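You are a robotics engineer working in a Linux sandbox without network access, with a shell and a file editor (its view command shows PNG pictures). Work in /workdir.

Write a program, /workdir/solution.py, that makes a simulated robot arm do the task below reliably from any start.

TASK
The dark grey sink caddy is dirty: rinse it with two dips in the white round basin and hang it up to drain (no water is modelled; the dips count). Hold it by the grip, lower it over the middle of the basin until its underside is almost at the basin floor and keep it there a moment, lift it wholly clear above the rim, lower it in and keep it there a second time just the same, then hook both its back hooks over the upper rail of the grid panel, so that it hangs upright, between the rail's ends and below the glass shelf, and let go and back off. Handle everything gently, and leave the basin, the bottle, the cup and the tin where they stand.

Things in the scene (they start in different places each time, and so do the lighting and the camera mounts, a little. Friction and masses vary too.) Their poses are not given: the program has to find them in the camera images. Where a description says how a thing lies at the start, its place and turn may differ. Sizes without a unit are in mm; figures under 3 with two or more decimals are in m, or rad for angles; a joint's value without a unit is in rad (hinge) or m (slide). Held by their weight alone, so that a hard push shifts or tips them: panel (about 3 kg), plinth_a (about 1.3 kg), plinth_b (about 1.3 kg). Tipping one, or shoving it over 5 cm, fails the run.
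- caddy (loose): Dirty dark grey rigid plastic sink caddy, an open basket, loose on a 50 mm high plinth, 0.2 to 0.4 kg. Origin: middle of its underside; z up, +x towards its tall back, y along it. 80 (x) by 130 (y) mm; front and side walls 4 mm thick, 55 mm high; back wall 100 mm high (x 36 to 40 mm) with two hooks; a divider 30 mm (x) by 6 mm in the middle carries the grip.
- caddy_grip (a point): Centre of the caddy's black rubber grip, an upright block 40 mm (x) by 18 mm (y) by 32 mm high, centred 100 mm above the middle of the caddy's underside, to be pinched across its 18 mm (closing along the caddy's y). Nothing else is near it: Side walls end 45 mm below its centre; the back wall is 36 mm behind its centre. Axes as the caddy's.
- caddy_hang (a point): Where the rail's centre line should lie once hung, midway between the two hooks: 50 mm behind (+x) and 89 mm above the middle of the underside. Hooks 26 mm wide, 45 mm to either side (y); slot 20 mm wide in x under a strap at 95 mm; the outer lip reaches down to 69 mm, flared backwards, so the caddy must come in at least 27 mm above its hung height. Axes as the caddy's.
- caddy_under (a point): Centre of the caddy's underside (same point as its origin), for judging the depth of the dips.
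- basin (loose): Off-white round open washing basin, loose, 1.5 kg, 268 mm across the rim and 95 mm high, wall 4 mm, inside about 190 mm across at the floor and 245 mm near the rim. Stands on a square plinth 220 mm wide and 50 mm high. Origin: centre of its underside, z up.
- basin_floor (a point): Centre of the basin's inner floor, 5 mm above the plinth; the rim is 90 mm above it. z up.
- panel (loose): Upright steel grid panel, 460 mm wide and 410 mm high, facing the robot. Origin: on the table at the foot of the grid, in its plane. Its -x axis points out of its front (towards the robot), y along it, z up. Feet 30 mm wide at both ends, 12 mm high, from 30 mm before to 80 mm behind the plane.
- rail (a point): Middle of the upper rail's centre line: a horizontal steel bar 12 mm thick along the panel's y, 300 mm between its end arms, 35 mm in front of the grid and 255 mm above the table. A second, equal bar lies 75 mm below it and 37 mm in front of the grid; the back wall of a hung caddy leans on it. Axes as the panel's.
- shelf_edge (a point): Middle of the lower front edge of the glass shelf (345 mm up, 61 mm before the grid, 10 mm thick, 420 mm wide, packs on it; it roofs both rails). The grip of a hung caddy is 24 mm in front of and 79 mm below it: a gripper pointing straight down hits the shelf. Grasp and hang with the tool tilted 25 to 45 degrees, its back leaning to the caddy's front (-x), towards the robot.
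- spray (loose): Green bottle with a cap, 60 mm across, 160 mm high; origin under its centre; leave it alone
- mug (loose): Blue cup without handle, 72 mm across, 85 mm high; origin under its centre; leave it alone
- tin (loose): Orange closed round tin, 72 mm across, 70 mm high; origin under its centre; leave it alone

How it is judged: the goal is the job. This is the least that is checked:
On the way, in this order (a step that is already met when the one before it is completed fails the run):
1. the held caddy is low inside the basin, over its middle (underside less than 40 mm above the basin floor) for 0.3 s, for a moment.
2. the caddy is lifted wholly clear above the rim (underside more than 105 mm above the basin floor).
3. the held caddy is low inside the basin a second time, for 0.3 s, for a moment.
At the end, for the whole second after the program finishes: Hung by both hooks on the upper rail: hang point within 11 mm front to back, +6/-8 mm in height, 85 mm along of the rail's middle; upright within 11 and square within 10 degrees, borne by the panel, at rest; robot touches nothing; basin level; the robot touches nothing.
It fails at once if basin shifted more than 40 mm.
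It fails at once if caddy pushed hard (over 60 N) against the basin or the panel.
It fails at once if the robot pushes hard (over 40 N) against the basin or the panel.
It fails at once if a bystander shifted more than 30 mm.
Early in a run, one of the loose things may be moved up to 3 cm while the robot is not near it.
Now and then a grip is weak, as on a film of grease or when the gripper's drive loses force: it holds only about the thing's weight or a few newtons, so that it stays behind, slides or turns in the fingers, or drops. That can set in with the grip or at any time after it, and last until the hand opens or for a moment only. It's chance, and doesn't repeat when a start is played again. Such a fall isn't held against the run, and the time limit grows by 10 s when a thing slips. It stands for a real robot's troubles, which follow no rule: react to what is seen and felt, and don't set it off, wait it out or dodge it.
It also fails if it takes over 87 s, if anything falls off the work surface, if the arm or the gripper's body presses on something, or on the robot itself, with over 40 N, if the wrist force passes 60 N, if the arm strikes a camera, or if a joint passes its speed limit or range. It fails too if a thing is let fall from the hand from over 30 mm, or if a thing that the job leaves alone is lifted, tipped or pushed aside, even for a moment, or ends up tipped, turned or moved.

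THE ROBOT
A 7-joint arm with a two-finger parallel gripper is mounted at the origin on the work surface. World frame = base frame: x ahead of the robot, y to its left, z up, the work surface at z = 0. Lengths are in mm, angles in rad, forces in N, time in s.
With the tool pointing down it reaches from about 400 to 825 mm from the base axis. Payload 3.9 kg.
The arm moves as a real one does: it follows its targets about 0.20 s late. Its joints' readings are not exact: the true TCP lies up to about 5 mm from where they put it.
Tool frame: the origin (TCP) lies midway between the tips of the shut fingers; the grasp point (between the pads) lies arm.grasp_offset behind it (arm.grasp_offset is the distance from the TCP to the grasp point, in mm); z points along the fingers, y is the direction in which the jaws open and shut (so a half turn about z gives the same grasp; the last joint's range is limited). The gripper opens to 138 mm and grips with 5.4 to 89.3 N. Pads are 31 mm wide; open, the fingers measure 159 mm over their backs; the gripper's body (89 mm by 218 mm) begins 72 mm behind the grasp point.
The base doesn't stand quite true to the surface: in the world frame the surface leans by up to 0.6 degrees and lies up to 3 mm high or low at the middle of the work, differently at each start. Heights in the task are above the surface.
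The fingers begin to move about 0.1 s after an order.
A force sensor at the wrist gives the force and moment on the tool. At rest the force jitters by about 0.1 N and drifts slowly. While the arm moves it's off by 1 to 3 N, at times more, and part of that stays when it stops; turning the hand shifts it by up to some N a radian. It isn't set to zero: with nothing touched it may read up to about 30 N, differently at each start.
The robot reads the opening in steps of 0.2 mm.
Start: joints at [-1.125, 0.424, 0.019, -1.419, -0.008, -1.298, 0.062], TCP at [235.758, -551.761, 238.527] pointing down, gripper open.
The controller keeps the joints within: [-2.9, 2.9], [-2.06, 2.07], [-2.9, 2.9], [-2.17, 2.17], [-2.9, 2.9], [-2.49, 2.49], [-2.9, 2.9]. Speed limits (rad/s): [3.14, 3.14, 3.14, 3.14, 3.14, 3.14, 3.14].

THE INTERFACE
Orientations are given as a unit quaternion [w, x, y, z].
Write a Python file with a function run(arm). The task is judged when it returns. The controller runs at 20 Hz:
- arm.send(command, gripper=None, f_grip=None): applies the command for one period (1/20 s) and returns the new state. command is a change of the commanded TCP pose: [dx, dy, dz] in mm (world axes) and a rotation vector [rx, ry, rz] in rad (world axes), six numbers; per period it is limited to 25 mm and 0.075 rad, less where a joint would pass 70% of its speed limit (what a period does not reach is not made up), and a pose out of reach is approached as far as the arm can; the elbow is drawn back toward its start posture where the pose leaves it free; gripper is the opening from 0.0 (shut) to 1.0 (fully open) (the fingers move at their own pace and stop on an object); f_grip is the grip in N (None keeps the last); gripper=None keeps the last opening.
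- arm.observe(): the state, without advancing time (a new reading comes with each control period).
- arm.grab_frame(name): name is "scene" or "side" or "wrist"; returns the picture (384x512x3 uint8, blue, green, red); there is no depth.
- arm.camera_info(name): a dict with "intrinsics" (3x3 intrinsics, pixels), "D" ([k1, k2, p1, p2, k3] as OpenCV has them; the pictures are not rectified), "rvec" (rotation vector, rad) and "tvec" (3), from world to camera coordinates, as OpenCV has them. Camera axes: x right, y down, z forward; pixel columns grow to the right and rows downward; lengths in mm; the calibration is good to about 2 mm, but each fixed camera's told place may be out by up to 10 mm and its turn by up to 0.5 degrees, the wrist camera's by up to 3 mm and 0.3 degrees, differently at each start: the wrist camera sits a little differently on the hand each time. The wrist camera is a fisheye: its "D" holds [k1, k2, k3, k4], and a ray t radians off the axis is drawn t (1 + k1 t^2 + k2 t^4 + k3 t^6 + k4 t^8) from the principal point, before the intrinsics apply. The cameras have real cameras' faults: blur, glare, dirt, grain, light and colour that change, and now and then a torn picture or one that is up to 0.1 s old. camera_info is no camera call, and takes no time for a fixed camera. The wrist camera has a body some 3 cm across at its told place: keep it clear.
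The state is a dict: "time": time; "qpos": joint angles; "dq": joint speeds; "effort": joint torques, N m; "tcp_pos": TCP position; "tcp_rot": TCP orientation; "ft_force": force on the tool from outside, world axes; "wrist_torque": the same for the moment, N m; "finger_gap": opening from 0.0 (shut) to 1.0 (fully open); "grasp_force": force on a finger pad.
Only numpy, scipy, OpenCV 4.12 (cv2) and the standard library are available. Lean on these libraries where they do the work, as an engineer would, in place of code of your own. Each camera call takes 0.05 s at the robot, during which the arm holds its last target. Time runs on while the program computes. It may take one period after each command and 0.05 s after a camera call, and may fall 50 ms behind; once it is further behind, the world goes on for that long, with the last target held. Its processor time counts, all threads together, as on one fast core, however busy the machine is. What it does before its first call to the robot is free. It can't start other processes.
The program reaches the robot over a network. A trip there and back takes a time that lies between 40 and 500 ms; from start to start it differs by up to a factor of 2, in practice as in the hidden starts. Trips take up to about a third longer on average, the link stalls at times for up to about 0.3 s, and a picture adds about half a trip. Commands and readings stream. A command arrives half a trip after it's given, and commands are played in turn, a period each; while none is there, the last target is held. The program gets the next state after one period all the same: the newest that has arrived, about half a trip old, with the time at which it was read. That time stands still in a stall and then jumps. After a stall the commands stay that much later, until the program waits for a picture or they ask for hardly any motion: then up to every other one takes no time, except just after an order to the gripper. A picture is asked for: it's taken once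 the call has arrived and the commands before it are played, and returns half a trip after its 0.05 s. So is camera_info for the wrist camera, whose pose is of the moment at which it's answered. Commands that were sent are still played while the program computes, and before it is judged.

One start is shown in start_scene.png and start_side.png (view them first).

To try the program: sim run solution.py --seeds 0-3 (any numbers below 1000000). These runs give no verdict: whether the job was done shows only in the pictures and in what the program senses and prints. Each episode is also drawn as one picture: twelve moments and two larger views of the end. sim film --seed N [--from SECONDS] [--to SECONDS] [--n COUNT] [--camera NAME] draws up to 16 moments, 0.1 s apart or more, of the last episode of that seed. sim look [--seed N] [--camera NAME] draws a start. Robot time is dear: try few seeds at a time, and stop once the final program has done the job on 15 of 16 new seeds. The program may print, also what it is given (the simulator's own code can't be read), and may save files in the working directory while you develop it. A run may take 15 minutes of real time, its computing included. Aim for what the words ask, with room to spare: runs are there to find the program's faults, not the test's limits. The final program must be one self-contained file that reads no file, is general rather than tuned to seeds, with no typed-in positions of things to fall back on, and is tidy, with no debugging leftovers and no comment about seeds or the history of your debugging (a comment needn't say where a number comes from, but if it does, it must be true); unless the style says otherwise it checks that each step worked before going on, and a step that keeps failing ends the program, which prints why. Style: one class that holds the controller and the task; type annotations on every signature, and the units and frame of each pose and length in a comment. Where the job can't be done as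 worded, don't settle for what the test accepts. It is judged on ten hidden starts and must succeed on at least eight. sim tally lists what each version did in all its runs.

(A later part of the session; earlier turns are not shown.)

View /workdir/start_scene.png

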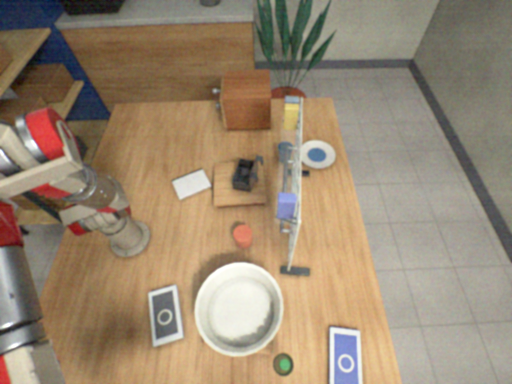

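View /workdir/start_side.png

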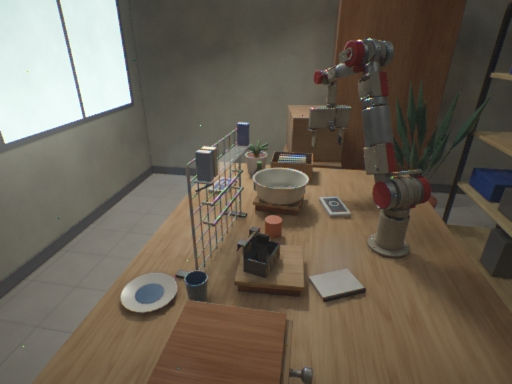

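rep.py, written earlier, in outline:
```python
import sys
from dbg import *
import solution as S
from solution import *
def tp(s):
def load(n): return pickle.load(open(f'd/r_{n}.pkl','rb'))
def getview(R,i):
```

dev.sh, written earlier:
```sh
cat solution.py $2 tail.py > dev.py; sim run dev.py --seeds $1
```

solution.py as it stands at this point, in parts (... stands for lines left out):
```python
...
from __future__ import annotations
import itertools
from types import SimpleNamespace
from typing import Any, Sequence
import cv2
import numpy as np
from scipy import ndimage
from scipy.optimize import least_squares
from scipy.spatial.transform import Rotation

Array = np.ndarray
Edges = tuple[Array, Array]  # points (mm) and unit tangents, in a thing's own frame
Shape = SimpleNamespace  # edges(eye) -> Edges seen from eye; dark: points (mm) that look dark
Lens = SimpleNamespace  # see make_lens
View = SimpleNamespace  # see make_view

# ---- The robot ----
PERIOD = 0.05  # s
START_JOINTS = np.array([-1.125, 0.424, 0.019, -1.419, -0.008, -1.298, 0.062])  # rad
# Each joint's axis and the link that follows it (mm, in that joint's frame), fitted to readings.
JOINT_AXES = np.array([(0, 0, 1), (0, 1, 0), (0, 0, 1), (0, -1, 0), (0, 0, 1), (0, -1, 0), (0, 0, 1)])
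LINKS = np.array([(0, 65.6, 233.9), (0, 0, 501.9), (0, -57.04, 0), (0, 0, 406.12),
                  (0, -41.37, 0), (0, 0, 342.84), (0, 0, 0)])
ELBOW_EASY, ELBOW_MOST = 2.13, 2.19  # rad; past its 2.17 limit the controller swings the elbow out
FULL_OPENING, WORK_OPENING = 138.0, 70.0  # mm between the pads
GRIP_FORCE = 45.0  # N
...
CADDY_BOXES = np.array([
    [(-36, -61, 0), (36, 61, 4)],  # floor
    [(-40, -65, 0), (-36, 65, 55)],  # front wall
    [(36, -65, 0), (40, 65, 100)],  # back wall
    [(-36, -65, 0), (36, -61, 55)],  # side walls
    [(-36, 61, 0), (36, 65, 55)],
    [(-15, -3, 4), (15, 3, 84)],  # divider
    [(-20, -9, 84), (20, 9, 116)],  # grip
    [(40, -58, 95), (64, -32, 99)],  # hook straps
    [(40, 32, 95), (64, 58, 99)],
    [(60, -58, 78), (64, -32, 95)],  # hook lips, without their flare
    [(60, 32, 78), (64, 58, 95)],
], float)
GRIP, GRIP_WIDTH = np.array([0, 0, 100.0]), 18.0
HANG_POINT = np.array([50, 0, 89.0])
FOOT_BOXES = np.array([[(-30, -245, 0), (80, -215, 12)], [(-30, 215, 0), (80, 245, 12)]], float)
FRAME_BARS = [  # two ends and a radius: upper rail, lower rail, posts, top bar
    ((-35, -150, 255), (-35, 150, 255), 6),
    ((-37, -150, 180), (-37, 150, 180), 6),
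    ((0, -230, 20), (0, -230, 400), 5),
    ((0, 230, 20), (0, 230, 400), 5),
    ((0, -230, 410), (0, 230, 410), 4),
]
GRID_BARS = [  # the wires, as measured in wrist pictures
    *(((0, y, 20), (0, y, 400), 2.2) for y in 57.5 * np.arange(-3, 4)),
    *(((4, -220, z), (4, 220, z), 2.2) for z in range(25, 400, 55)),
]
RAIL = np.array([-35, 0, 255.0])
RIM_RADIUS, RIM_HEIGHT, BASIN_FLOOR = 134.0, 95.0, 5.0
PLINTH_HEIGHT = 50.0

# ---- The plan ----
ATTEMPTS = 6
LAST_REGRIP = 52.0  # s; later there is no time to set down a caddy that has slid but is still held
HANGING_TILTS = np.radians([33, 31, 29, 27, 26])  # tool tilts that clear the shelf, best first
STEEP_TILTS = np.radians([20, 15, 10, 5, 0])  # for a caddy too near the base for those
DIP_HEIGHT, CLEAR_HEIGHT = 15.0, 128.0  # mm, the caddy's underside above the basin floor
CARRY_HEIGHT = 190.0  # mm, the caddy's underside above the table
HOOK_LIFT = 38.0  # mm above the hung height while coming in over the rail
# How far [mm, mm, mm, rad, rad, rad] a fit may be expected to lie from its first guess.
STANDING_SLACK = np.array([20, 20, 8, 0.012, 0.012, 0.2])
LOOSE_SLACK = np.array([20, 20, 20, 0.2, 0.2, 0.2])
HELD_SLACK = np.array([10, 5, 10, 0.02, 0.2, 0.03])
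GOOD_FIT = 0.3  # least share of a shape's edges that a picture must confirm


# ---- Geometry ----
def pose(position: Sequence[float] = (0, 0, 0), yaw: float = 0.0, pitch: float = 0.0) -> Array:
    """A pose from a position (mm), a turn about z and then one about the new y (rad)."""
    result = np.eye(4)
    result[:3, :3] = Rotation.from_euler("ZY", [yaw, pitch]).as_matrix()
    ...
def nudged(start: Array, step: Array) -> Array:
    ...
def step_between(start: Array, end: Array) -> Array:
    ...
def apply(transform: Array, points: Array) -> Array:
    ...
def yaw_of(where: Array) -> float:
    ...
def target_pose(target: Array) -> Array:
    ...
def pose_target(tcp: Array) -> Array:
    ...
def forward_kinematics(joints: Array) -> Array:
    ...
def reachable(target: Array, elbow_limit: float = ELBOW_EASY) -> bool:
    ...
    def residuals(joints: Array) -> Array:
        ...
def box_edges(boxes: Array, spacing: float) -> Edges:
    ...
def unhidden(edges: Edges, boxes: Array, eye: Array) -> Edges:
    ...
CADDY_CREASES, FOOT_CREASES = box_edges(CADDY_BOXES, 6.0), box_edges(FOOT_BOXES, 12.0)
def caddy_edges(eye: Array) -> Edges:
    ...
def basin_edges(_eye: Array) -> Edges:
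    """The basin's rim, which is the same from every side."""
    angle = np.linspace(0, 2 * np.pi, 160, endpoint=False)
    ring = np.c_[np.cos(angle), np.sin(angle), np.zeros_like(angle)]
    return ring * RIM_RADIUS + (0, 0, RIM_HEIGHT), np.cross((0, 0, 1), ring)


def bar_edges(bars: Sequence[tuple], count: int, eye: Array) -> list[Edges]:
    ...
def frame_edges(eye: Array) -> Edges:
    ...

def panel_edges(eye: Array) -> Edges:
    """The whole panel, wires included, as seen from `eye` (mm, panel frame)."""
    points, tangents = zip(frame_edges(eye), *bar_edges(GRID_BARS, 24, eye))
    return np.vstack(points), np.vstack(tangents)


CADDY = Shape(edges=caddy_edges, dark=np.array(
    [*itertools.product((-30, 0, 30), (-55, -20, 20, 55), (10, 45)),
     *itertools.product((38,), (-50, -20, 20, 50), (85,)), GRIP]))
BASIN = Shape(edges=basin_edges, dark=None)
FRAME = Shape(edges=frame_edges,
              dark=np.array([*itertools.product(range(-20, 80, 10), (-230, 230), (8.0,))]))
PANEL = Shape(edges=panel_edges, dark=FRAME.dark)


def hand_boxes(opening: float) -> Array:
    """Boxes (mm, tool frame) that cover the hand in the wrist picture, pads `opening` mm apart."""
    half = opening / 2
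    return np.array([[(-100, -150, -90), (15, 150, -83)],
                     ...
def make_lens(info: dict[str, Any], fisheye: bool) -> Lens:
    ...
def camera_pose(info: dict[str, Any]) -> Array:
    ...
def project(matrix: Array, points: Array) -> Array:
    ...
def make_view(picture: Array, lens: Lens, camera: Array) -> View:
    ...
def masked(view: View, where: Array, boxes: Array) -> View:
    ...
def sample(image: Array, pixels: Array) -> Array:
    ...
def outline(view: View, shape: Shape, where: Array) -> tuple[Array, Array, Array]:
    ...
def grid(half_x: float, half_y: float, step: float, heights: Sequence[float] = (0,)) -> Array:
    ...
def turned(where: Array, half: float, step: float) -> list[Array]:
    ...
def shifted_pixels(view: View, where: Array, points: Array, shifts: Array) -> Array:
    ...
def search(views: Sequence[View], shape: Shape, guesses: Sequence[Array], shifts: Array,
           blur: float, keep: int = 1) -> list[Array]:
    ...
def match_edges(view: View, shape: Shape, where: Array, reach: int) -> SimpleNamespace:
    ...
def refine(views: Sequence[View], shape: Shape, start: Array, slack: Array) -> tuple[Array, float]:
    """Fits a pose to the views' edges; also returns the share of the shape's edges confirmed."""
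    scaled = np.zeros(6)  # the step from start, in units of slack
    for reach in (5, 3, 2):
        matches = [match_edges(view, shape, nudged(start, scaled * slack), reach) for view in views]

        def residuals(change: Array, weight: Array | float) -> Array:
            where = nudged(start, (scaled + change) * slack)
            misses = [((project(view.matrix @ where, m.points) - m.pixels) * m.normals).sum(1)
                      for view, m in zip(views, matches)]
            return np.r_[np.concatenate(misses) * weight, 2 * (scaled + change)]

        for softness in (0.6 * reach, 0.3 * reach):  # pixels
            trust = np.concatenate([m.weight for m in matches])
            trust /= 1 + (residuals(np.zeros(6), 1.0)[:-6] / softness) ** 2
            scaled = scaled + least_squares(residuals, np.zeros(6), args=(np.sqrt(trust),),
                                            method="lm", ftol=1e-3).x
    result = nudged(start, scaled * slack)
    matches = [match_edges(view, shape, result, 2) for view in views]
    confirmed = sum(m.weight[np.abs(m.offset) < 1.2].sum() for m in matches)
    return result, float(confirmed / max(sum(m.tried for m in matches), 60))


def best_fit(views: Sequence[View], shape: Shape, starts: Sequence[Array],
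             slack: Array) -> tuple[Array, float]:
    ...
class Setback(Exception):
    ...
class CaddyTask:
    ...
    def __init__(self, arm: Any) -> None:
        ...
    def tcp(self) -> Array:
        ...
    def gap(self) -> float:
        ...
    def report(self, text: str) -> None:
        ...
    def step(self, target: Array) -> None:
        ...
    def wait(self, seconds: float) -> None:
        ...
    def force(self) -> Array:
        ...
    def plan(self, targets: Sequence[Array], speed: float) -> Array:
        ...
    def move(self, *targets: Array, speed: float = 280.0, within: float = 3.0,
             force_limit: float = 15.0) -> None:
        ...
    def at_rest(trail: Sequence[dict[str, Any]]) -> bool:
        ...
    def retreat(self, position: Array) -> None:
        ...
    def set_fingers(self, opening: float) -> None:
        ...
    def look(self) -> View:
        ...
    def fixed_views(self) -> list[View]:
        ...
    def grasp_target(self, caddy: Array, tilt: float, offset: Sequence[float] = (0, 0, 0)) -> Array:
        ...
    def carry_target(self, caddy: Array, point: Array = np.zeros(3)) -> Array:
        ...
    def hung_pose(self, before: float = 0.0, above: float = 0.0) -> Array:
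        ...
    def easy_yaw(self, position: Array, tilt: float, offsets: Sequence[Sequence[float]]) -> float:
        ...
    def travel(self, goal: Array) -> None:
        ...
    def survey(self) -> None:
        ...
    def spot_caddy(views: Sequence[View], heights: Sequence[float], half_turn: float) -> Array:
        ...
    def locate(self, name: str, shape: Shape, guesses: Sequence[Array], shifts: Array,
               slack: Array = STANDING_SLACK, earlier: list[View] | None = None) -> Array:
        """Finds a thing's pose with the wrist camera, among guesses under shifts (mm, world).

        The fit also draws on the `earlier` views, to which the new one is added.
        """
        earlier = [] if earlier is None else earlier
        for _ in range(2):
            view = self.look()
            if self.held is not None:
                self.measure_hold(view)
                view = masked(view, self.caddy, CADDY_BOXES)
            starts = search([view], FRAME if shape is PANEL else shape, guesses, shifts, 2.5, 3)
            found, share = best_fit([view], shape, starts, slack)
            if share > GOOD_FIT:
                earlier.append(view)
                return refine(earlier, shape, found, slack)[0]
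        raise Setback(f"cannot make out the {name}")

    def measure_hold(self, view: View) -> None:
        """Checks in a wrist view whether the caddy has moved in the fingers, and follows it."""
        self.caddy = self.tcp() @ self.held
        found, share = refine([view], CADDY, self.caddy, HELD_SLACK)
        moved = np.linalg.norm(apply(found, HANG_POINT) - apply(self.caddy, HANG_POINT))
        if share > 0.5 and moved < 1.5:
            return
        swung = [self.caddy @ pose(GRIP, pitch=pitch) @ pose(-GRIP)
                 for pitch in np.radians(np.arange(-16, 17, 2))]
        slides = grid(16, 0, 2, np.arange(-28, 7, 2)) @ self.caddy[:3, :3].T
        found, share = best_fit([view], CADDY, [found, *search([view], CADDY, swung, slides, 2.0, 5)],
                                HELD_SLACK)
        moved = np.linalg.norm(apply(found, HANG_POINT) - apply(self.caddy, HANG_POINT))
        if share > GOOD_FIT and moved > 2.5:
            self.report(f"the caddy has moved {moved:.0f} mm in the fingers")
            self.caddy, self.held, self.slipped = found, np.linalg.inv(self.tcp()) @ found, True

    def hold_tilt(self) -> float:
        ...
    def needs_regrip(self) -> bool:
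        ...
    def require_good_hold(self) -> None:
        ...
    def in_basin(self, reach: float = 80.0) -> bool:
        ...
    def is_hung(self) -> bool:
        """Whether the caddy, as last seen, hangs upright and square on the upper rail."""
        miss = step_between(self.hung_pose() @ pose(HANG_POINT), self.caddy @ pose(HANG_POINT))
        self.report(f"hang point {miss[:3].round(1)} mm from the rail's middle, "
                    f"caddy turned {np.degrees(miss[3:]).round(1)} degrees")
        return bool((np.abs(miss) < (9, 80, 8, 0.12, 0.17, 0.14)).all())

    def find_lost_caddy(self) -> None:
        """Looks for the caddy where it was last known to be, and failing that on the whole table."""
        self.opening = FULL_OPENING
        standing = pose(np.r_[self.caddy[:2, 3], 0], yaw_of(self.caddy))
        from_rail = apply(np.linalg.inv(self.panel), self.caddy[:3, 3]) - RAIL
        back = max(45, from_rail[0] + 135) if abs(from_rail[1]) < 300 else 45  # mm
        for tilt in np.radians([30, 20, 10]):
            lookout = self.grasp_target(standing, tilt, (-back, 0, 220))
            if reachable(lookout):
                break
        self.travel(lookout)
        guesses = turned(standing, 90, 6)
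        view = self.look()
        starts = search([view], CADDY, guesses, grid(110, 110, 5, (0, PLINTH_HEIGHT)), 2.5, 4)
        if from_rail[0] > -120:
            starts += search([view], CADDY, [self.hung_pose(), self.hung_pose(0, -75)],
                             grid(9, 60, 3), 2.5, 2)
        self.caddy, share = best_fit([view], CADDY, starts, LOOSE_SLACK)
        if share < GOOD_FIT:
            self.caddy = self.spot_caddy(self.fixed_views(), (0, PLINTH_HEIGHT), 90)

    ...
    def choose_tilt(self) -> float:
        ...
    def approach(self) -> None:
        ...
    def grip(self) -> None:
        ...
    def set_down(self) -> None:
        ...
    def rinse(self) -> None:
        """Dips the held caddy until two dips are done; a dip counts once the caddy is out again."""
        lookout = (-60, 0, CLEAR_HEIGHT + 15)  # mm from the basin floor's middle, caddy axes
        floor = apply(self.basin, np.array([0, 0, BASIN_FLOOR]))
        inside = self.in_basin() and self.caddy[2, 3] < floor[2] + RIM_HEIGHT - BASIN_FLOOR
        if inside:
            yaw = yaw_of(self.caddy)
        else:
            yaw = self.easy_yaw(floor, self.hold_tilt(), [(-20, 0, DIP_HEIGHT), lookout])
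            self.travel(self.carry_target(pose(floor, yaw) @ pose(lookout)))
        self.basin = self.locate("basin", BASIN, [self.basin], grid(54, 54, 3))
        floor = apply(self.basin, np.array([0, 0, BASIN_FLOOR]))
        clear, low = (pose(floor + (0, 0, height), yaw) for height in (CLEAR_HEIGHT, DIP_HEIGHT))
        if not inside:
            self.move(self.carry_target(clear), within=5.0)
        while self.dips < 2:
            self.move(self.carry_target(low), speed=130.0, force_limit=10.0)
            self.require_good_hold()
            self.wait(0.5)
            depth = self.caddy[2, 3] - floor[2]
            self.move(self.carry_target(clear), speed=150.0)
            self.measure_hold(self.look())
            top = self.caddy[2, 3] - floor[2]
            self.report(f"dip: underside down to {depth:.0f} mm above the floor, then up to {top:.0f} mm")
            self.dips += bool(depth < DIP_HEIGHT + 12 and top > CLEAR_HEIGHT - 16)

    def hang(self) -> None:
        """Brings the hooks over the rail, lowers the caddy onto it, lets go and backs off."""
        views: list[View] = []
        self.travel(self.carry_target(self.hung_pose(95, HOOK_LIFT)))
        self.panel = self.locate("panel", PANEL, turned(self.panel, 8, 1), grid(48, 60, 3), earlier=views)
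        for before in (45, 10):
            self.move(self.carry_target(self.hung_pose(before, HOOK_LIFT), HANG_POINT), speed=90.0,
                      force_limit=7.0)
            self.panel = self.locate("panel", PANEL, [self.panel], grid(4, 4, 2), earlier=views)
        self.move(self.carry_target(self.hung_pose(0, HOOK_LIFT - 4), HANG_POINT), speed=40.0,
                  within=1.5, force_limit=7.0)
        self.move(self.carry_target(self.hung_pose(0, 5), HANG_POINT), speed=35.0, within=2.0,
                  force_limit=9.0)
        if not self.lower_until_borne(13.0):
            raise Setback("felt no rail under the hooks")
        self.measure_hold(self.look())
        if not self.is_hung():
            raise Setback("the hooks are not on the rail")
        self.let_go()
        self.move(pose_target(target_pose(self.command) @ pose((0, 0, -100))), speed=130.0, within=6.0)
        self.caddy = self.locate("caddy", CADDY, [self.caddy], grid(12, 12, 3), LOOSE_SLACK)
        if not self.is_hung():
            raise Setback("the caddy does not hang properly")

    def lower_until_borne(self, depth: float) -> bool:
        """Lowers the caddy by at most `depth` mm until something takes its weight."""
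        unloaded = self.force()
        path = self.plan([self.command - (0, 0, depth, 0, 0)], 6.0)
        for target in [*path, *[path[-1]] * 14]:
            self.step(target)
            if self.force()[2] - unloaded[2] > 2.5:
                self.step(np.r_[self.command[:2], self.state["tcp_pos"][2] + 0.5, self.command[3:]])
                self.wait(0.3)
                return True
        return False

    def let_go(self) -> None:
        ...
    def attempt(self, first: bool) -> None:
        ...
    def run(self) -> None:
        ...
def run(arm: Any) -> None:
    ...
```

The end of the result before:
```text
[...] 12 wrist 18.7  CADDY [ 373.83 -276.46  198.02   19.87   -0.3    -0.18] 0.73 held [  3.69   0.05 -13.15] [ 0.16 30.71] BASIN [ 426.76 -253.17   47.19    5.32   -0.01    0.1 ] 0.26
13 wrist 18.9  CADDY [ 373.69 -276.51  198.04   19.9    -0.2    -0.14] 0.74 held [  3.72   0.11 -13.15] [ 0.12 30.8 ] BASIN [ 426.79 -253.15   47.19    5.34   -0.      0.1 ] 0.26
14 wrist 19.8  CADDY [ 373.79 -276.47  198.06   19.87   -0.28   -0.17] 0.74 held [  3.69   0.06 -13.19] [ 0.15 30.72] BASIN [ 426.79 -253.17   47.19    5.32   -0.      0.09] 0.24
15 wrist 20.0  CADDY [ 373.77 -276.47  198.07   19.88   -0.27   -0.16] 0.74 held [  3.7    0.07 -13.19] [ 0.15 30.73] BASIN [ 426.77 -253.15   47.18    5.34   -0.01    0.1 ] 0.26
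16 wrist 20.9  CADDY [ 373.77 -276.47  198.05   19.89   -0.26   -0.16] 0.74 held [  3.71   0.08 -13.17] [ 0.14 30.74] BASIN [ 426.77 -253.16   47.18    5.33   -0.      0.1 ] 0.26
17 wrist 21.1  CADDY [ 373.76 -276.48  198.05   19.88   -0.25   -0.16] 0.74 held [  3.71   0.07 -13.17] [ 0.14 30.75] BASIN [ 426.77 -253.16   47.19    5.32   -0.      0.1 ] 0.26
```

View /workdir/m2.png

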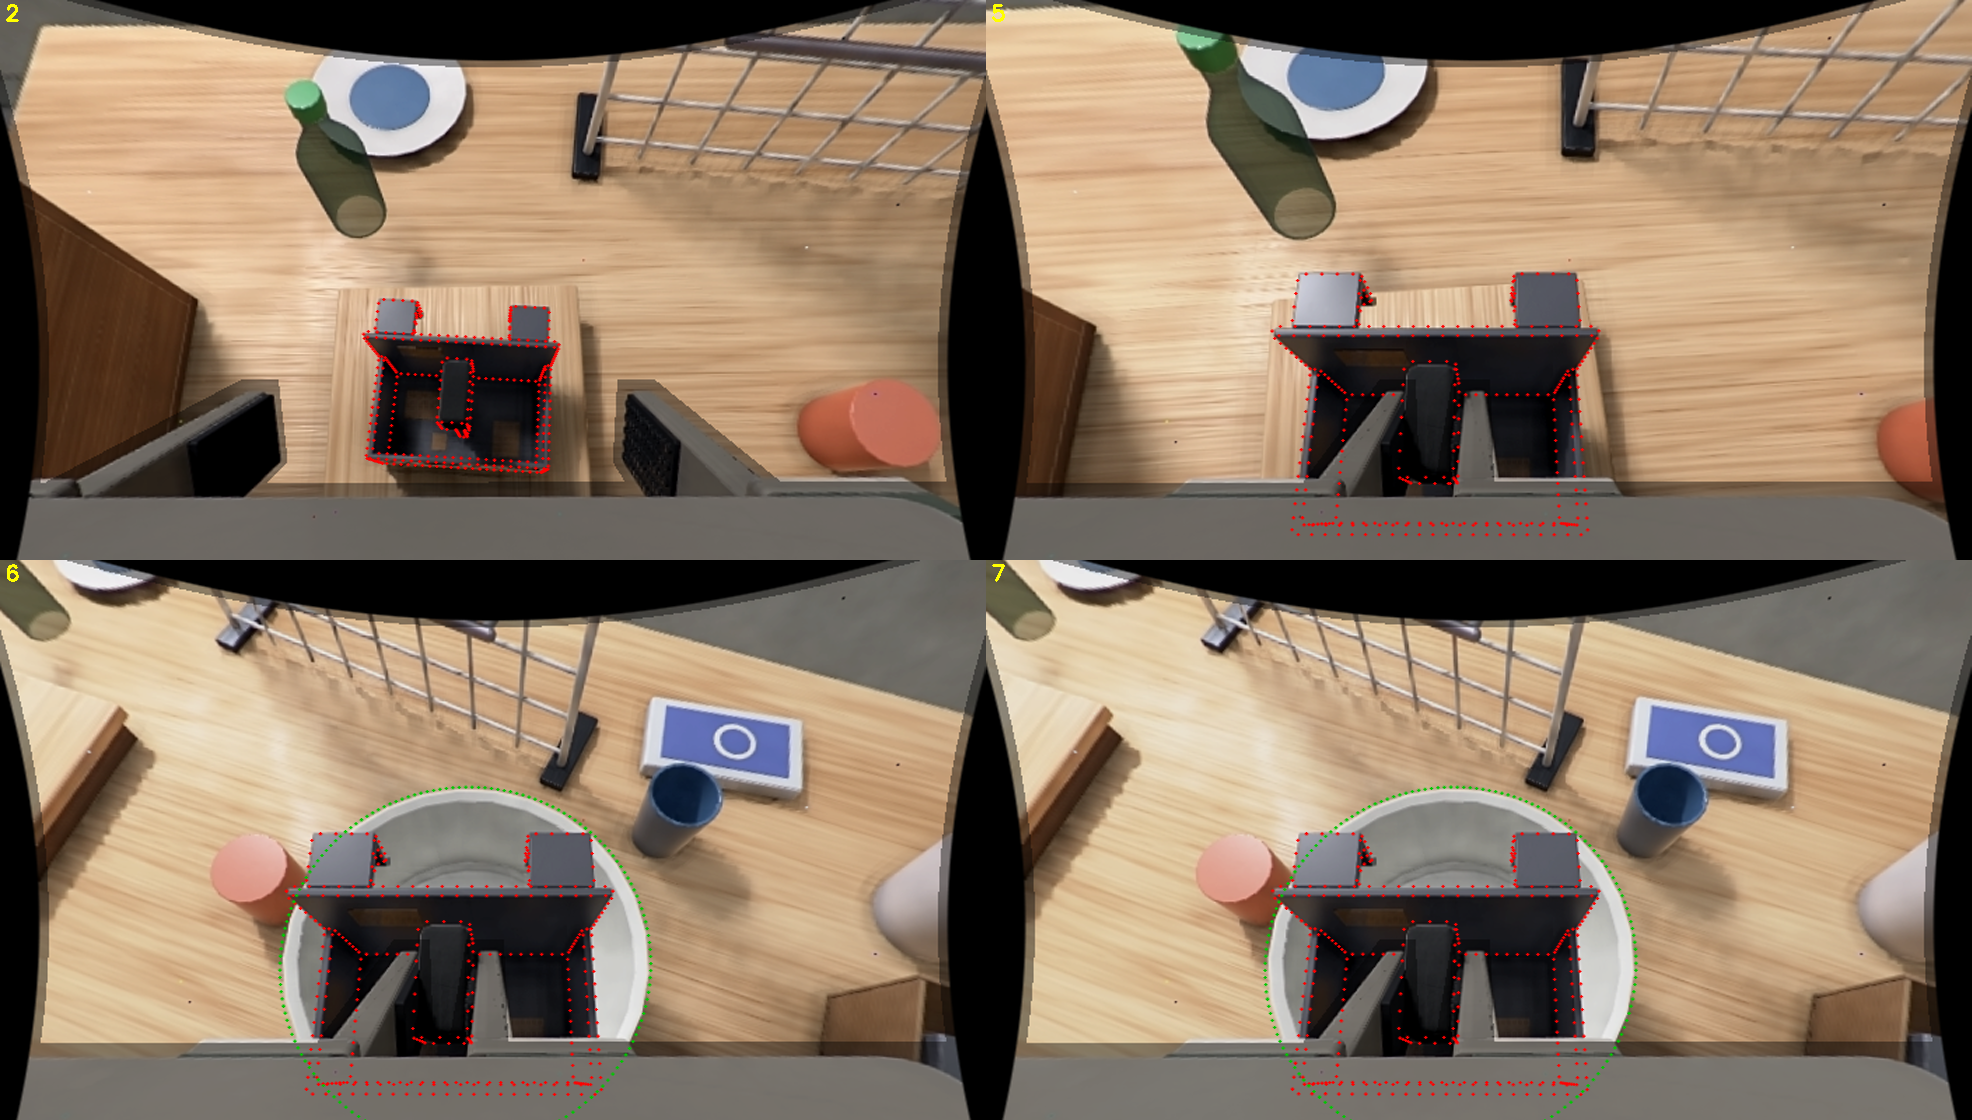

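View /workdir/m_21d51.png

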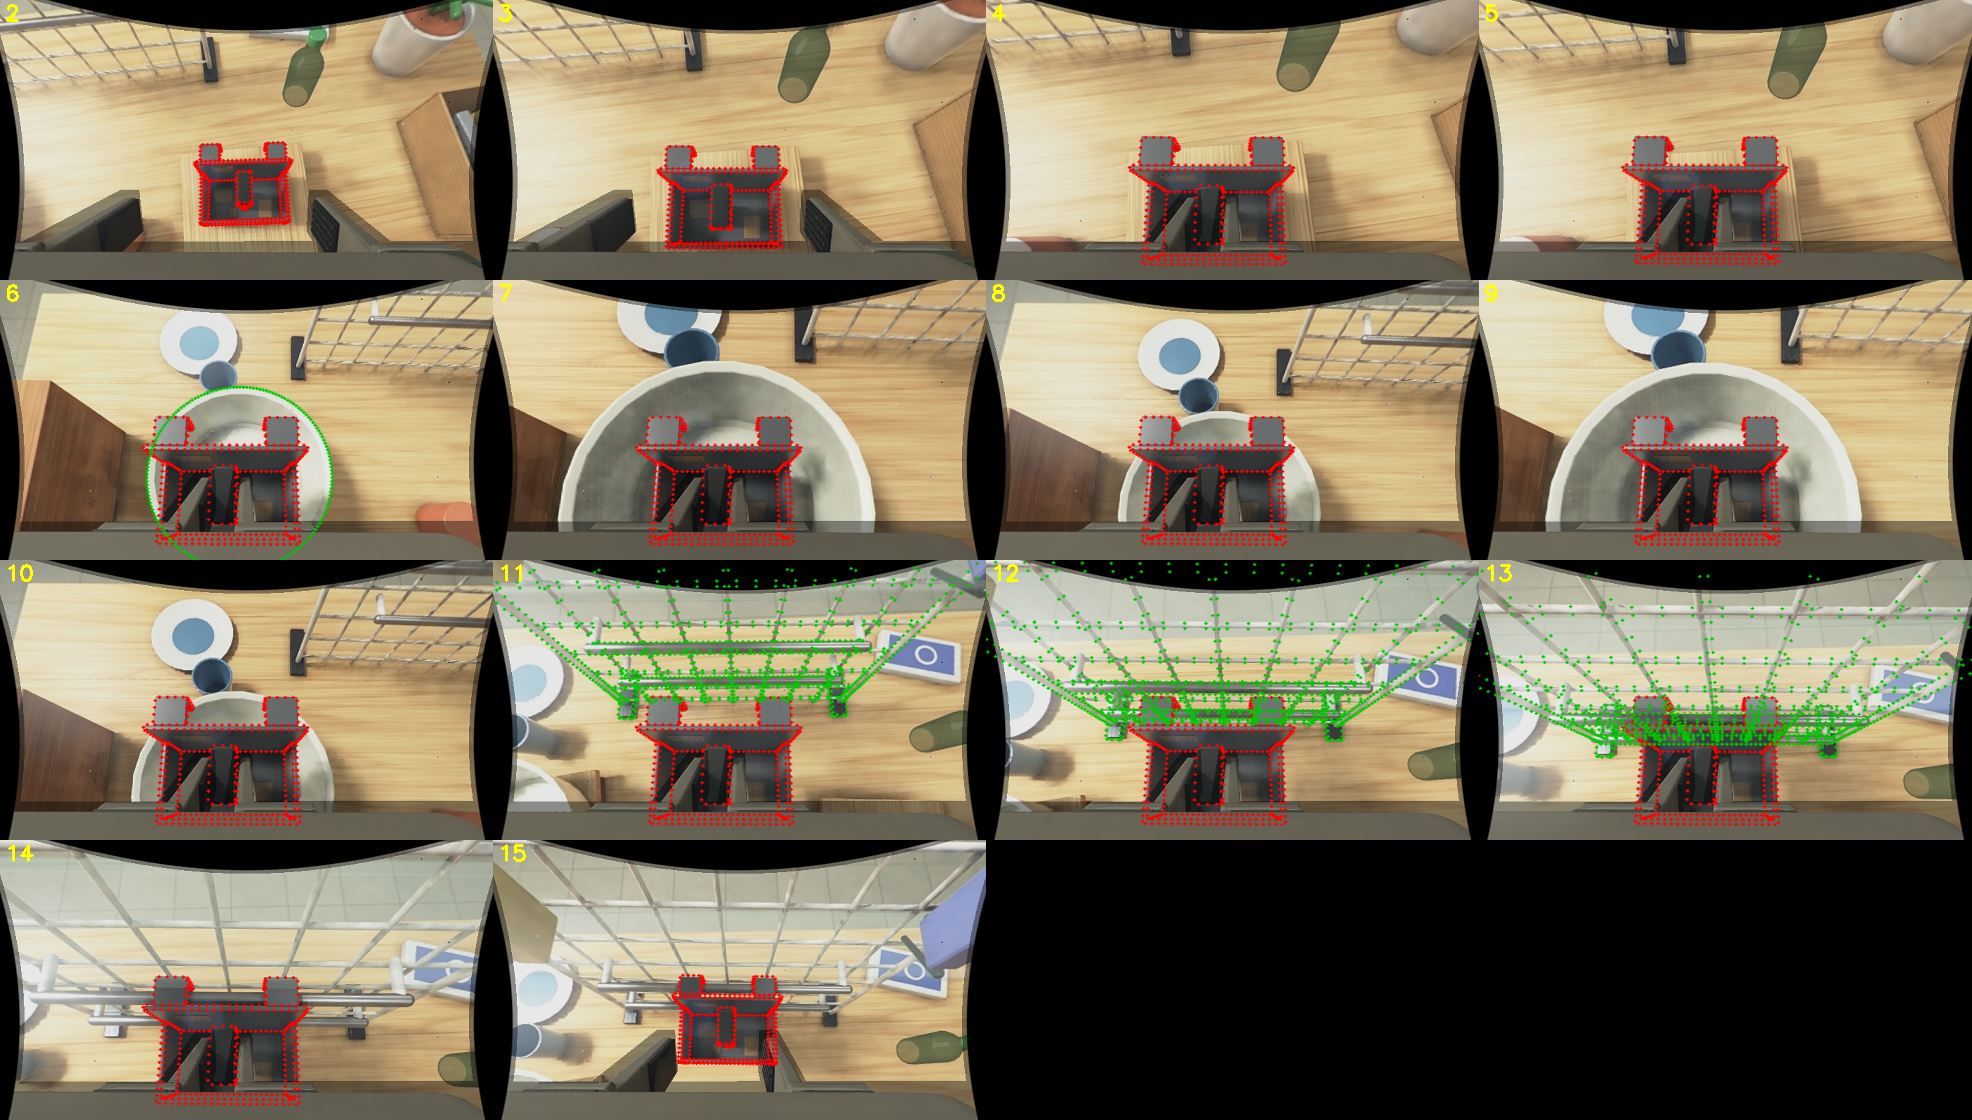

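```bash
cd /workdir; cat > ev.py <<'E'
from rep import *
import glob
rng=np.random.default_rng(0)
def rings(rs):
    def f(e):
        a=np.linspace(0,2*np.pi,160,endpoint=False);ring=np.c_[np.cos(a),np.sin(a),0*a]
        return np.vstack([ring*r+(0,0,95) for r in rs]),np.vstack([np.cross((0,0,1),ring)]*len(rs))
    return Shape(edges=f,dark=None)
def sh(v,shape,w):
    m=match_edges(v,shape,w,2);ok=np.abs(m.offset)<1.2
    return m.weight[ok].sum()/max(m.tried,60),ok.sum()/max(m.tried,60),np.minimum(m.weight[ok]*1.6,1).sum()/max(m.tried,60)
T={};F={}
for n in ['26a54','92e9b','21d51','cdc49','f2916']:
    R=load(n)
    for i,p in enumerate(R['pics'][:9] if n=='f2916' else R['pics']):
        b=bests(R,i)
        if not b: continue
        v0=getview(R,i)
        for k,(w,q) in b.items():
            v=v0 if k=='CADDY' else masked(v0,b['CADDY'][0],CADDY_BOXES);shape=getattr(S,k)
            if k=='BASIN':
                print(n,round(v.grain,3),[round(sh(v,rings([r]),w)[1],2) for r in range(120,131)])
                shape=rings([134,125])
            w,_=refine([v],shape,w,STANDING_SLACK)
            T.setdefault(k,[]).append(sh(v,shape,w))
            for t in range(3):
                a=rng.uniform(0,6.28) if k!='CADDY' else rng.uniform(-1.8,1.8);d=dict(CADDY=130,BASIN=70,PANEL=45)[k]
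                g=pose((d*np.cos(a),d*np.sin(a),0))@w
                f,_=best_fit([v],shape,search([v],shape,turned(g,6,3),grid(d/3,d/3,3),2.5,3),STANDING_SLACK)
                F.setdefault(k,[]).append(sh(v,shape,f))
for k in T: print(k,'true min',np.min(T[k],0),'med',np.median(T[k],0),'false max',np.max(F[k],0),'90',np.percentile(F[k],90,0))
for n in ['92e9b','21d51','cdc49']:
    R=load(n);t0=R['pics'][13]['state']['time'];t1=R['pics'][14]['state']['time'];f0=R['pics'][13]['state']['ft_force'];print(n)
    for c,s in R['states'][::4]:
        if t0+1.2<s['time']<t1+1: print(round(s['time'],2),round(c[2],1),s['tcp_pos']-c[:3],s['ft_force']-f0)
E
python3 ev.py
```

```text
26a54 0.025 [np.float64(0.0), np.float64(0.04), np.float64(0.21), np.float64(0.24), np.float64(0.1), np.float64(0.0), np.float64(0.0), np.float64(0.0), np.float64(0.0), np.float64(0.0), np.float64(0.0)]
92e9b 0.053 [np.float64(0.0), np.float64(0.4), np.float64(0.56), np.float64(0.84), np.float64(0.52), np.float64(0.2), np.float64(0.03), np.float64(0.0), np.float64(0.0), np.float64(0.0), np.float64(0.13)]
21d51 0.026 [np.float64(0.03), np.float64(0.49), np.float64(0.75), np.float64(0.87), np.float64(0.33), np.float64(0.02), np.float64(0.0), np.float64(0.0), np.float64(0.0), np.float64(0.09), np.float64(0.15)]
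cdc49 0.036 [np.float64(0.19), np.float64(0.46), np.float64(0.67), np.float64(0.89), np.float64(0.55), np.float64(0.21), np.float64(0.0), np.float64(0.0), np.float64(0.0), np.float64(0.0), np.float64(0.12)]
f2916 0.036 [np.float64(0.6), np.float64(0.83), np.float64(0.89), np.float64(0.23), np.float64(0.05), np.float64(0.0), np.float64(0.0), np.float64(0.12), np.float64(0.3), np.float64(0.33), np.float64(0.27)]
f2916 0.035 [np.float64(0.6), np.float64(0.81), np.float64(0.89), np.float64(0.23), np.float64(0.07), np.float64(0.0), np.float64(0.0), np.float64(0.14), np.float64(0.3), np.float64(0.31), np.float64(0.24)]
f2916 0.037 [np.float64(0.57), np.float64(0.83), np.float64(0.88), np.float64(0.24), np.float64(0.1), np.float64(0.0), np.float64(0.0), np.float64(0.1), np.float64(0.31), np.float64(0.33), np.float64(0.25)]
CADDY true min [0.52 0.54 0.53] med [0.73 0.75 0.74] false max [0.36 0.38 0.38] 90 [0.26 0.29 0.27]
BASIN true min [0.36 0.4  0.4 ] med [0.42 0.45 0.42] false max [0.22 0.26 0.24] 90 [0.2  0.24 0.23]
PANEL true min [0.31 0.35 0.34] med [0.5  0.53 0.52] false max [0.54 0.56 0.56] 90 [0.34 0.38 0.37]
92e9b
37.55 278.5 [-0.2   0.07  6.61] [0.49 0.09 0.22]
37.75 271.5 [ 1.5  -0.02 13.3 ] [ 0.49 -0.04 -0.09]
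37.94 264.5 [ 3.57 -0.1  17.04] [0.08 0.44 1.52]
38.13 257.9 [ 1.16  0.   14.2 ] [ 0.72 -0.07  0.52]
38.35 256.5 [0.3  0.07 7.07] [ 1.13 -0.54  0.74]
38.54 256.5 [-0.07  0.1   1.51] [1.04 0.36 0.1 ]
38.73 256.5 [-0.01  0.07  0.07] [0.75 0.2  0.64]
38.94 255.9 [-0.06  0.08  0.35] [0.33 0.32 0.78]
39.14 254.7 [-0.05  0.08  1.43] [0.32 0.19 0.68]
39.34 253.5 [0.14 0.07 2.07] [0.6  0.56 0.64]
39.54 252.3 [-0.14  0.08  1.83] [0.42 0.05 0.64]
39.75 251.1 [-0.13  0.1   1.81] [0.32 0.07 0.49]
39.85 249.9 [-0.12  0.09  2.44] [0.2  0.14 0.14]
40.14 248.7 [0.23 0.02 2.65] [-1.14  0.16  2.98]
40.34 251.9 [ 0.57 -0.16 -0.85] [-3.11 -0.    6.8 ]
40.92 251.9 [ 0.71 -0.3  -1.07] [-3.52  0.26  9.75]
41.12 251.9 [ 0.7  -0.28 -1.06] [-3.19  0.07  9.32]
41.32 251.9 [-0.21 -0.04 -1.79] [0.06 0.3  4.79]
41.53 251.9 [-1.27  0.46 -2.68] [-0.3   0.31  3.81]
41.72 254.6 [-0.32  0.08 -5.39] [-0.11 -0.01  3.66]
21d51
34.41 282.5 [-0.38  0.17  0.32] [-0.    0.26 -0.3 ]
34.62 276.3 [0.06 0.63 6.48] [-0.12  0.14 -0.44]
34.82 269.3 [ 1.04  0.61 13.79] [-0.11 -0.24 -0.42]
35.03 262.3 [ 2.96  0.42 18.36] [-0.11 -0.02 -0.53]
35.23 255.7 [ 1.04  0.24 15.86] [0.76 0.05 0.07]
35.43 254.3 [0.3  0.12 9.1 ] [-0.28  0.39 -0.18]
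35.63 254.3 [-0.06  0.09  2.47] [ 0.19  0.33 -0.31]
35.83 254.3 [-0.02  0.09  0.18] [0.51 0.45 0.15]
36.02 253.9 [-0.04  0.07  0.07] [0.62 0.49 0.24]
36.23 252.8 [-0.07  0.09  0.94] [ 0.32  0.2  -0.26]
36.43 251.6 [-0.08  0.09  1.76] [ 0.09 -0.05 -0.13]
36.63 250.4 [-0.12  0.07  2.27] [ 0.05 -0.15 -0.18]
36.83 249.2 [-0.13  0.06  2.76] [-0.08  0.25  0.06]
37.02 248.0 [0.16 0.06 2.85] [-0.44 -0.16  1.75]
37.23 251.1 [ 0.31  0.07 -0.74] [-3.11  0.37  5.88]
37.43 251.1 [ 0.38  0.23 -1.21] [-6.49  1.47 11.14]
38.05 251.1 [ 0.57  0.23 -1.37] [-5.15  1.17 11.48]
38.23 251.1 [ 0.7   0.13 -2.16] [-0.44 -0.47  4.75]
38.45 251.1 [-0.52 -0.11 -2.67] [ 0.67 -0.31  3.32]
38.62 252.2 [-0.22 -0.07 -3.79] [ 0.68 -0.1   3.9 ]
38.84 263.9 [  4.86  -0.19 -16.18] [-0.28  0.33  2.82]
cdc49
33.22 285.0 [0.27 0.12 4.91] [-0.13  0.3  -0.11]
33.41 278.0 [ 2.6   0.24 12.93] [ 0.12  0.34 -0.01]
33.61 271.0 [ 1.63  0.16 12.66] [-0.71  0.5  -0.49]
33.81 264.0 [ 0.63 -0.06 11.18] [0.27 0.96 0.38]
33.84 261.2 [ 0.49 -0.08 12.64] [0.89 0.88 0.01]
34.21 261.2 [-0.05 -0.19  2.  ] [ 0.2   0.3  -0.03]
34.41 261.2 [-0.1 -0.   0.3] [-0.16  0.02 -0.21]
34.61 260.3 [-0.08  0.34  0.5 ] [0.29 0.37 0.48]
34.81 259.1 [-0.09  0.52  1.19] [ 0.44  0.31 -0.21]
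35.01 257.9 [-0.09  0.22  1.79] [ 0.43 -0.01  0.02]
35.21 256.7 [-0.11  0.13  2.18] [0.22 0.09 0.19]
35.41 255.5 [-0.12  0.1   2.56] [-0.2   0.17  0.05]
35.61 254.3 [-0.14  0.08  2.95] [ 0.2   0.16 -0.04]
35.82 253.1 [-0.13  0.08  3.31] [0.17 0.38 0.47]
36.01 251.9 [-0.14  0.09  2.68] [ 0.44 -0.06  0.35]
36.22 250.7 [-0.08  0.07  2.53] [-0.16  0.46  0.62]
36.42 249.5 [ 0.32 -0.02  3.45] [-2.03  0.43  3.81]
36.6 253.5 [ 0.53 -0.07 -0.81] [-5.43  0.77  8.26]
37.27 253.5 [ 1.02 -0.1  -1.04] [-6.87  0.74 11.47]
37.49 253.5 [ 1.02 -0.1  -1.04] [-6.96  0.69 11.45]
37.68 253.5 [ 0.98  0.05 -1.82] [1.22 0.61 3.78]
37.88 253.5 [-0.97  0.31 -3.61] [-1.13  0.37  1.56]
38.08 253.8 [-0.4   0.1  -3.28] [0.77 0.08 4.14]
```

```bash
cd /workdir; python3 - <<'E'
s=open('solution.py').read()
def rp(a,b,n=1):
    global s
    assert s.count(a)==n,(a,s.count(a))
    s=s.replace(a,b)
rp("RIM_RADIUS, RIM_HEIGHT, BASIN_FLOOR = 134.0, 95.0, 5.0","RIM_RADII, RIM_HEIGHT, BASIN_FLOOR = (123.0, 134.0), 95.0, 5.0")
rp('''    angle = np.linspace(0, 2 * np.pi, 160, endpoint=False)''','''    angle = np.linspace(0, 2 * np.pi, 128, endpoint=False)''')
rp('''    return ring * RIM_RADIUS + (0, 0, RIM_HEIGHT), np.cross((0, 0, 1), ring)''','''    points = np.vstack([ring * radius + (0, 0, RIM_HEIGHT) for radius in RIM_RADII])
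    return points, np.tile(np.cross((0, 0, 1), ring), (len(RIM_RADII), 1))''')
rp('''"""The basin's rim, which is the same from every side."""''','''"""The inner and outer edge of the basin's rim, which are the same from every side."""''')
rp("GOOD_FIT = 0.3  # least share of a shape's edges that a picture must confirm\n","")
rp("Shape = SimpleNamespace  # edges(eye) -> Edges seen from eye; dark: points (mm) that look dark\n","""# A shape has edges(eye), its Edges seen from eye; dark, its points (mm) that look dark; and enough,
# the least share of its edges that a picture must confirm.
Shape = SimpleNamespace
""")
rp("CADDY = Shape(edges=caddy_edges, dark","CADDY = Shape(edges=caddy_edges, enough=0.4, dark")
rp("Shape(edges=basin_edges, dark=None)","Shape(edges=basin_edges, enough=0.3, dark=None)")
rp("Shape(edges=frame_edges,\n","Shape(edges=frame_edges, enough=0.3,\n")
rp("Shape(edges=panel_edges, dark","Shape(edges=panel_edges, enough=0.25, dark")
rp("if share > GOOD_FIT:\n                earlier","if share > shape.enough:\n                earlier")
rp("share > GOOD_FIT and","share > CADDY.enough and")
rp("share < GOOD_FIT","share < CADDY.enough")
rp("sum(m.weight[np.abs(m.offset) < 1.2].sum() for m in matches)","sum((np.abs(m.offset) < 1.2).sum() for m in matches)")
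rp("(9, 80, 8, 0.12, 0.17, 0.14)","(10, 80, 10, 0.12, 0.17, 0.14)")
rp('''self.state["tcp_pos"][2] + 0.5''','''self.state["tcp_pos"][2] + 1.5''')
rp("self.hung_pose(0, HOOK_LIFT - 4)","self.hung_pose(1, HOOK_LIFT - 4)")
rp("self.hung_pose(0, 5)","self.hung_pose(1, 4)")
rp("0, 0)], 6.0)","0, 0)], 5.0)")
open('solution.py','w').write(s)
E
cat > ev2.py <<'E'
from rep import *
ims=[]
for n in ['26a54','92e9b','21d51','cdc49','f2916']:
    R=load(n);b=bests(R,6);v=masked(getview(R,6),b['CADDY'][0],CADDY_BOXES)
    f,q=best_fit([v],BASIN,search([v],BASIN,[pose((20,10,0))@b['BASIN'][0]],grid(54,54,3),2.5,3),STANDING_SLACK);f2,q2=refine([v],BASIN,f,STANDING_SLACK)
    print(n,show(b['BASIN'][0])[:3],show(f)[:3],q,show(f2)[:3],q2)
    if n in('f2916','26a54'): ims.append(draw(S,v,[(BASIN,f2)],3,(335,250,300,200)))
tile(ims,2)
E
python3 ev2.py; python3 - <<'E'
import sys; sys.path.insert(0,'/workdir')
from rep import *
import glob
for f in sorted(glob.glob('/workdir/d/fix_*')):
    d=pickle.load(open(f,'rb'))
    W=[make_view(d[n][0],make_lens(d[n][1],False),camera_pose(d[n][1])) for n in ('scene','side')]
    print(search(W, BASIN, [pose((550, 0, 50))], grid(280, 520, 8), 1.5)[0][:2,3],show(search(W, FRAME, turned(pose((720, 0, 0)), 24, 3), grid(160, 200, 8), 1.5)[0])[[0,1,3]],show(CaddyTask.spot_caddy(W,[50],50))[[0,1,3]])
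E
```

View /workdir/m.png

```text
26a54 [528.17 303.91  50.43] [528.28 303.9   50.26] 0.5524475524475524 [528.29 303.92  50.26] 0.5524475524475524
92e9b [ 517.17 -277.7    45.52] [ 516.56 -277.91   45.81] 0.8918918918918919 [ 516.54 -277.97   45.82] 0.9054054054054054
21d51 [475.56 351.64  46.41] [475.13 351.57  46.34] 0.9333333333333333 [475.17 351.55  46.33] 0.9328358208955224
cdc49 [458.   324.45  47.09] [457.16 324.72  47.64] 0.968503937007874 [457.17 324.7   47.64] 0.96875
f2916 [ 426.88 -253.45   47.21] [ 427.81 -252.94   42.66] 0.983739837398374 [ 427.88 -252.84   42.54] 0.991869918699187
[534. 312.] [696.   0.  -6.] [ 464. -330.   10.]
[ 518. -280.] [680. -40.   3.] [392. 306.   0.]
[470. 248.] [696. -40.   6.] [ 480. -322.  -20.]
[ 462. -256.] [712. -56.  -3.] [496. 346. -30.]
[510. 272.] [712.  88.   3.] [ 512. -306.  -20.]
[486. 360.] [728.   0.  -3.] [ 424. -242.  -10.]
[ 422. -200.] [688. -16.  -6.] [464. 274. -20.]
[ 478. -232.] [680.   8.   0.] [504. 234. -10.]
[462. 328.] [720.  16.   3.] [ 544. -202.    0.]
[430. 256.] [688. -16.   6.] [ 480. -346.    0.]
[510. 312.] [736. -48.  -3.] [ 560. -234.   10.]
[ 430. -256.] [712. -24.  -6.] [456. 322.   0.]
```

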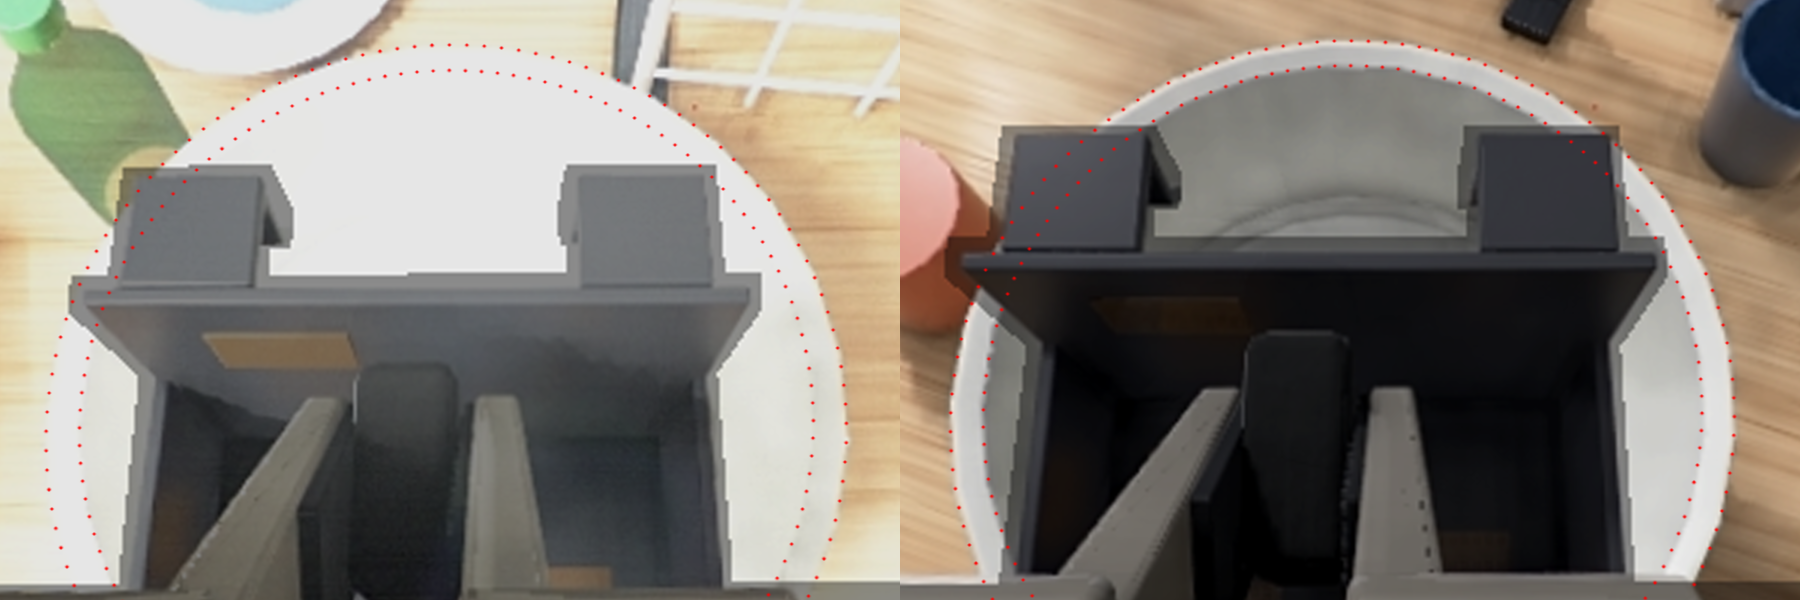

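```bash
cd /workdir; python3 - <<'E'
s=open('solution.py').read()
s=s.replace('''        self.basin = self.locate("basin", BASIN, [self.basin], grid(54, 54, 3))
''','''        guesses = [pose(self.basin[:3, 3] + (0, 0, rise)) for rise in (-7, 0, 7)]
        self.basin = self.locate("basin", BASIN, guesses, grid(54, 54, 3))
''')
open('solution.py','w').write(s)
E
sh dev.sh 5-9
```

```text
seed 5: ran (40.86 s, 1.06 s of it while the program computed)
  peaks (forces smoothed over 0.04 s; joint_speed as a share of its limit): {'wrist_N': 8.59, 'joint_speed': 0.55}
  printed:
     10.0 s  gripped, tool tilted 29 degrees
     21.9 s  dip: underside down to 15 mm above the floor, then up to 128 mm
     26.5 s  dip: underside down to 15 mm above the floor, then up to 127 mm
     36.7 s  hang point [-0.7  0.1  0.3] mm from the rail's middle, caddy turned [ 0.7 -0.1  0. ] degrees
     39.4 s  hang point [-4.9  0.2  1.6] mm from the rail's middle, caddy turned [ 0.8 -4.6  0.2] degrees
     39.4 s  done: the caddy is rinsed and hangs on the rail
    rec b6b83
seed 6: ran (42.29 s, 1.12 s of it while the program computed)
  peaks (forces smoothed over 0.04 s; joint_speed as a share of its limit): {'wrist_N': 7.32, 'joint_speed': 0.57}
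  printed:
      8.2 s  gripped, tool tilted 33 degrees
     21.0 s  dip: underside down to 14 mm above the floor, then up to 128 mm
     25.9 s  dip: underside down to 14 mm above the floor, then up to 127 mm
     38.0 s  hang point [-0.6  0.1 -3.3] mm from the rail's middle, caddy turned [ 0.2 -0.   0. ] degrees
     40.8 s  hang point [-1.4  0.2 -2.1] mm from the rail's middle, caddy turned [ 0.3 -2.   0. ] degrees
     40.8 s  done: the caddy is rinsed and hangs on the rail
    rec 70f03
seed 7: ran (45.78 s, 1.14 s of it while the program computed)
  peaks (forces smoothed over 0.04 s; joint_speed as a share of its limit): {'wrist_N': 9.07, 'joint_speed': 0.76}
  printed:
     10.6 s  gripped, tool tilted 31 degrees
     23.3 s  dip: underside down to 15 mm above the floor, then up to 128 mm
     28.3 s  dip: underside down to 15 mm above the floor, then up to 128 mm
     41.3 s  hang point [-0.4 -0.1  0.5] mm from the rail's middle, caddy turned [ 0.1 -0.2  0. ] degrees
     44.3 s  hang point [-3.5 -0.3  0.8] mm from the rail's middle, caddy turned [ 0.1 -4.5 -0.3] degrees
     44.3 s  done: the caddy is rinsed and hangs on the rail
    rec 1f4ca
seed 8: ran (42.77 s, 1.07 s of it while the program computed)
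  peaks (forces smoothed over 0.04 s; joint_speed as a share of its limit): {'wrist_N': 7.84, 'joint_speed': 0.73}
  printed:
      7.5 s  gripped, tool tilted 33 degrees
     19.8 s  dip: underside down to 14 mm above the floor, then up to 128 mm
     24.1 s  dip: underside down to 14 mm above the floor, then up to 127 mm
     38.8 s  hang point [-1.1  0.1 -6. ] mm from the rail's middle, caddy turned [-0.2  0.1 -0. ] degrees
     41.3 s  hang point [ 0.5 -0.5 -4.4] mm from the rail's middle, caddy turned [-0.2 -2.6  0.5] degrees
     41.3 s  done: the caddy is rinsed and hangs on the rail
    rec 32d42
seed 9: ran (42.73 s, 0.95 s of it while the program computed)
  peaks (forces smoothed over 0.04 s; joint_speed as a share of its limit): {'wrist_N': 11.45, 'joint_speed': 0.7}
  printed:
     10.0 s  gripped, tool tilted 33 degrees
     23.0 s  dip: underside down to 15 mm above the floor, then up to 128 mm
     27.7 s  dip: underside down to 15 mm above the floor, then up to 127 mm
     38.7 s  hang point [-0.5  0.1  2.4] mm from the rail's middle, caddy turned [-0.3 -0.2  0.1] degrees
     41.3 s  hang point [-1.2 -0.1  4.3] mm from the rail's middle, caddy turned [-0.3 -0.5 -0.4] degrees
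     41.3 s  done: the caddy is rinsed and hangs on the rail
    rec 6deca
seed 5 drawn, picture: /workdir/pics/film_24_5.png
seed 6 drawn, picture: /workdir/pics/film_24_6.png
seed 7 drawn, picture: /workdir/pics/film_24_7.png
seed 8 drawn, picture: /workdir/pics/film_24_8.png
seed 9 drawn, picture: /workdir/pics/film_24_9.png
5 run
```

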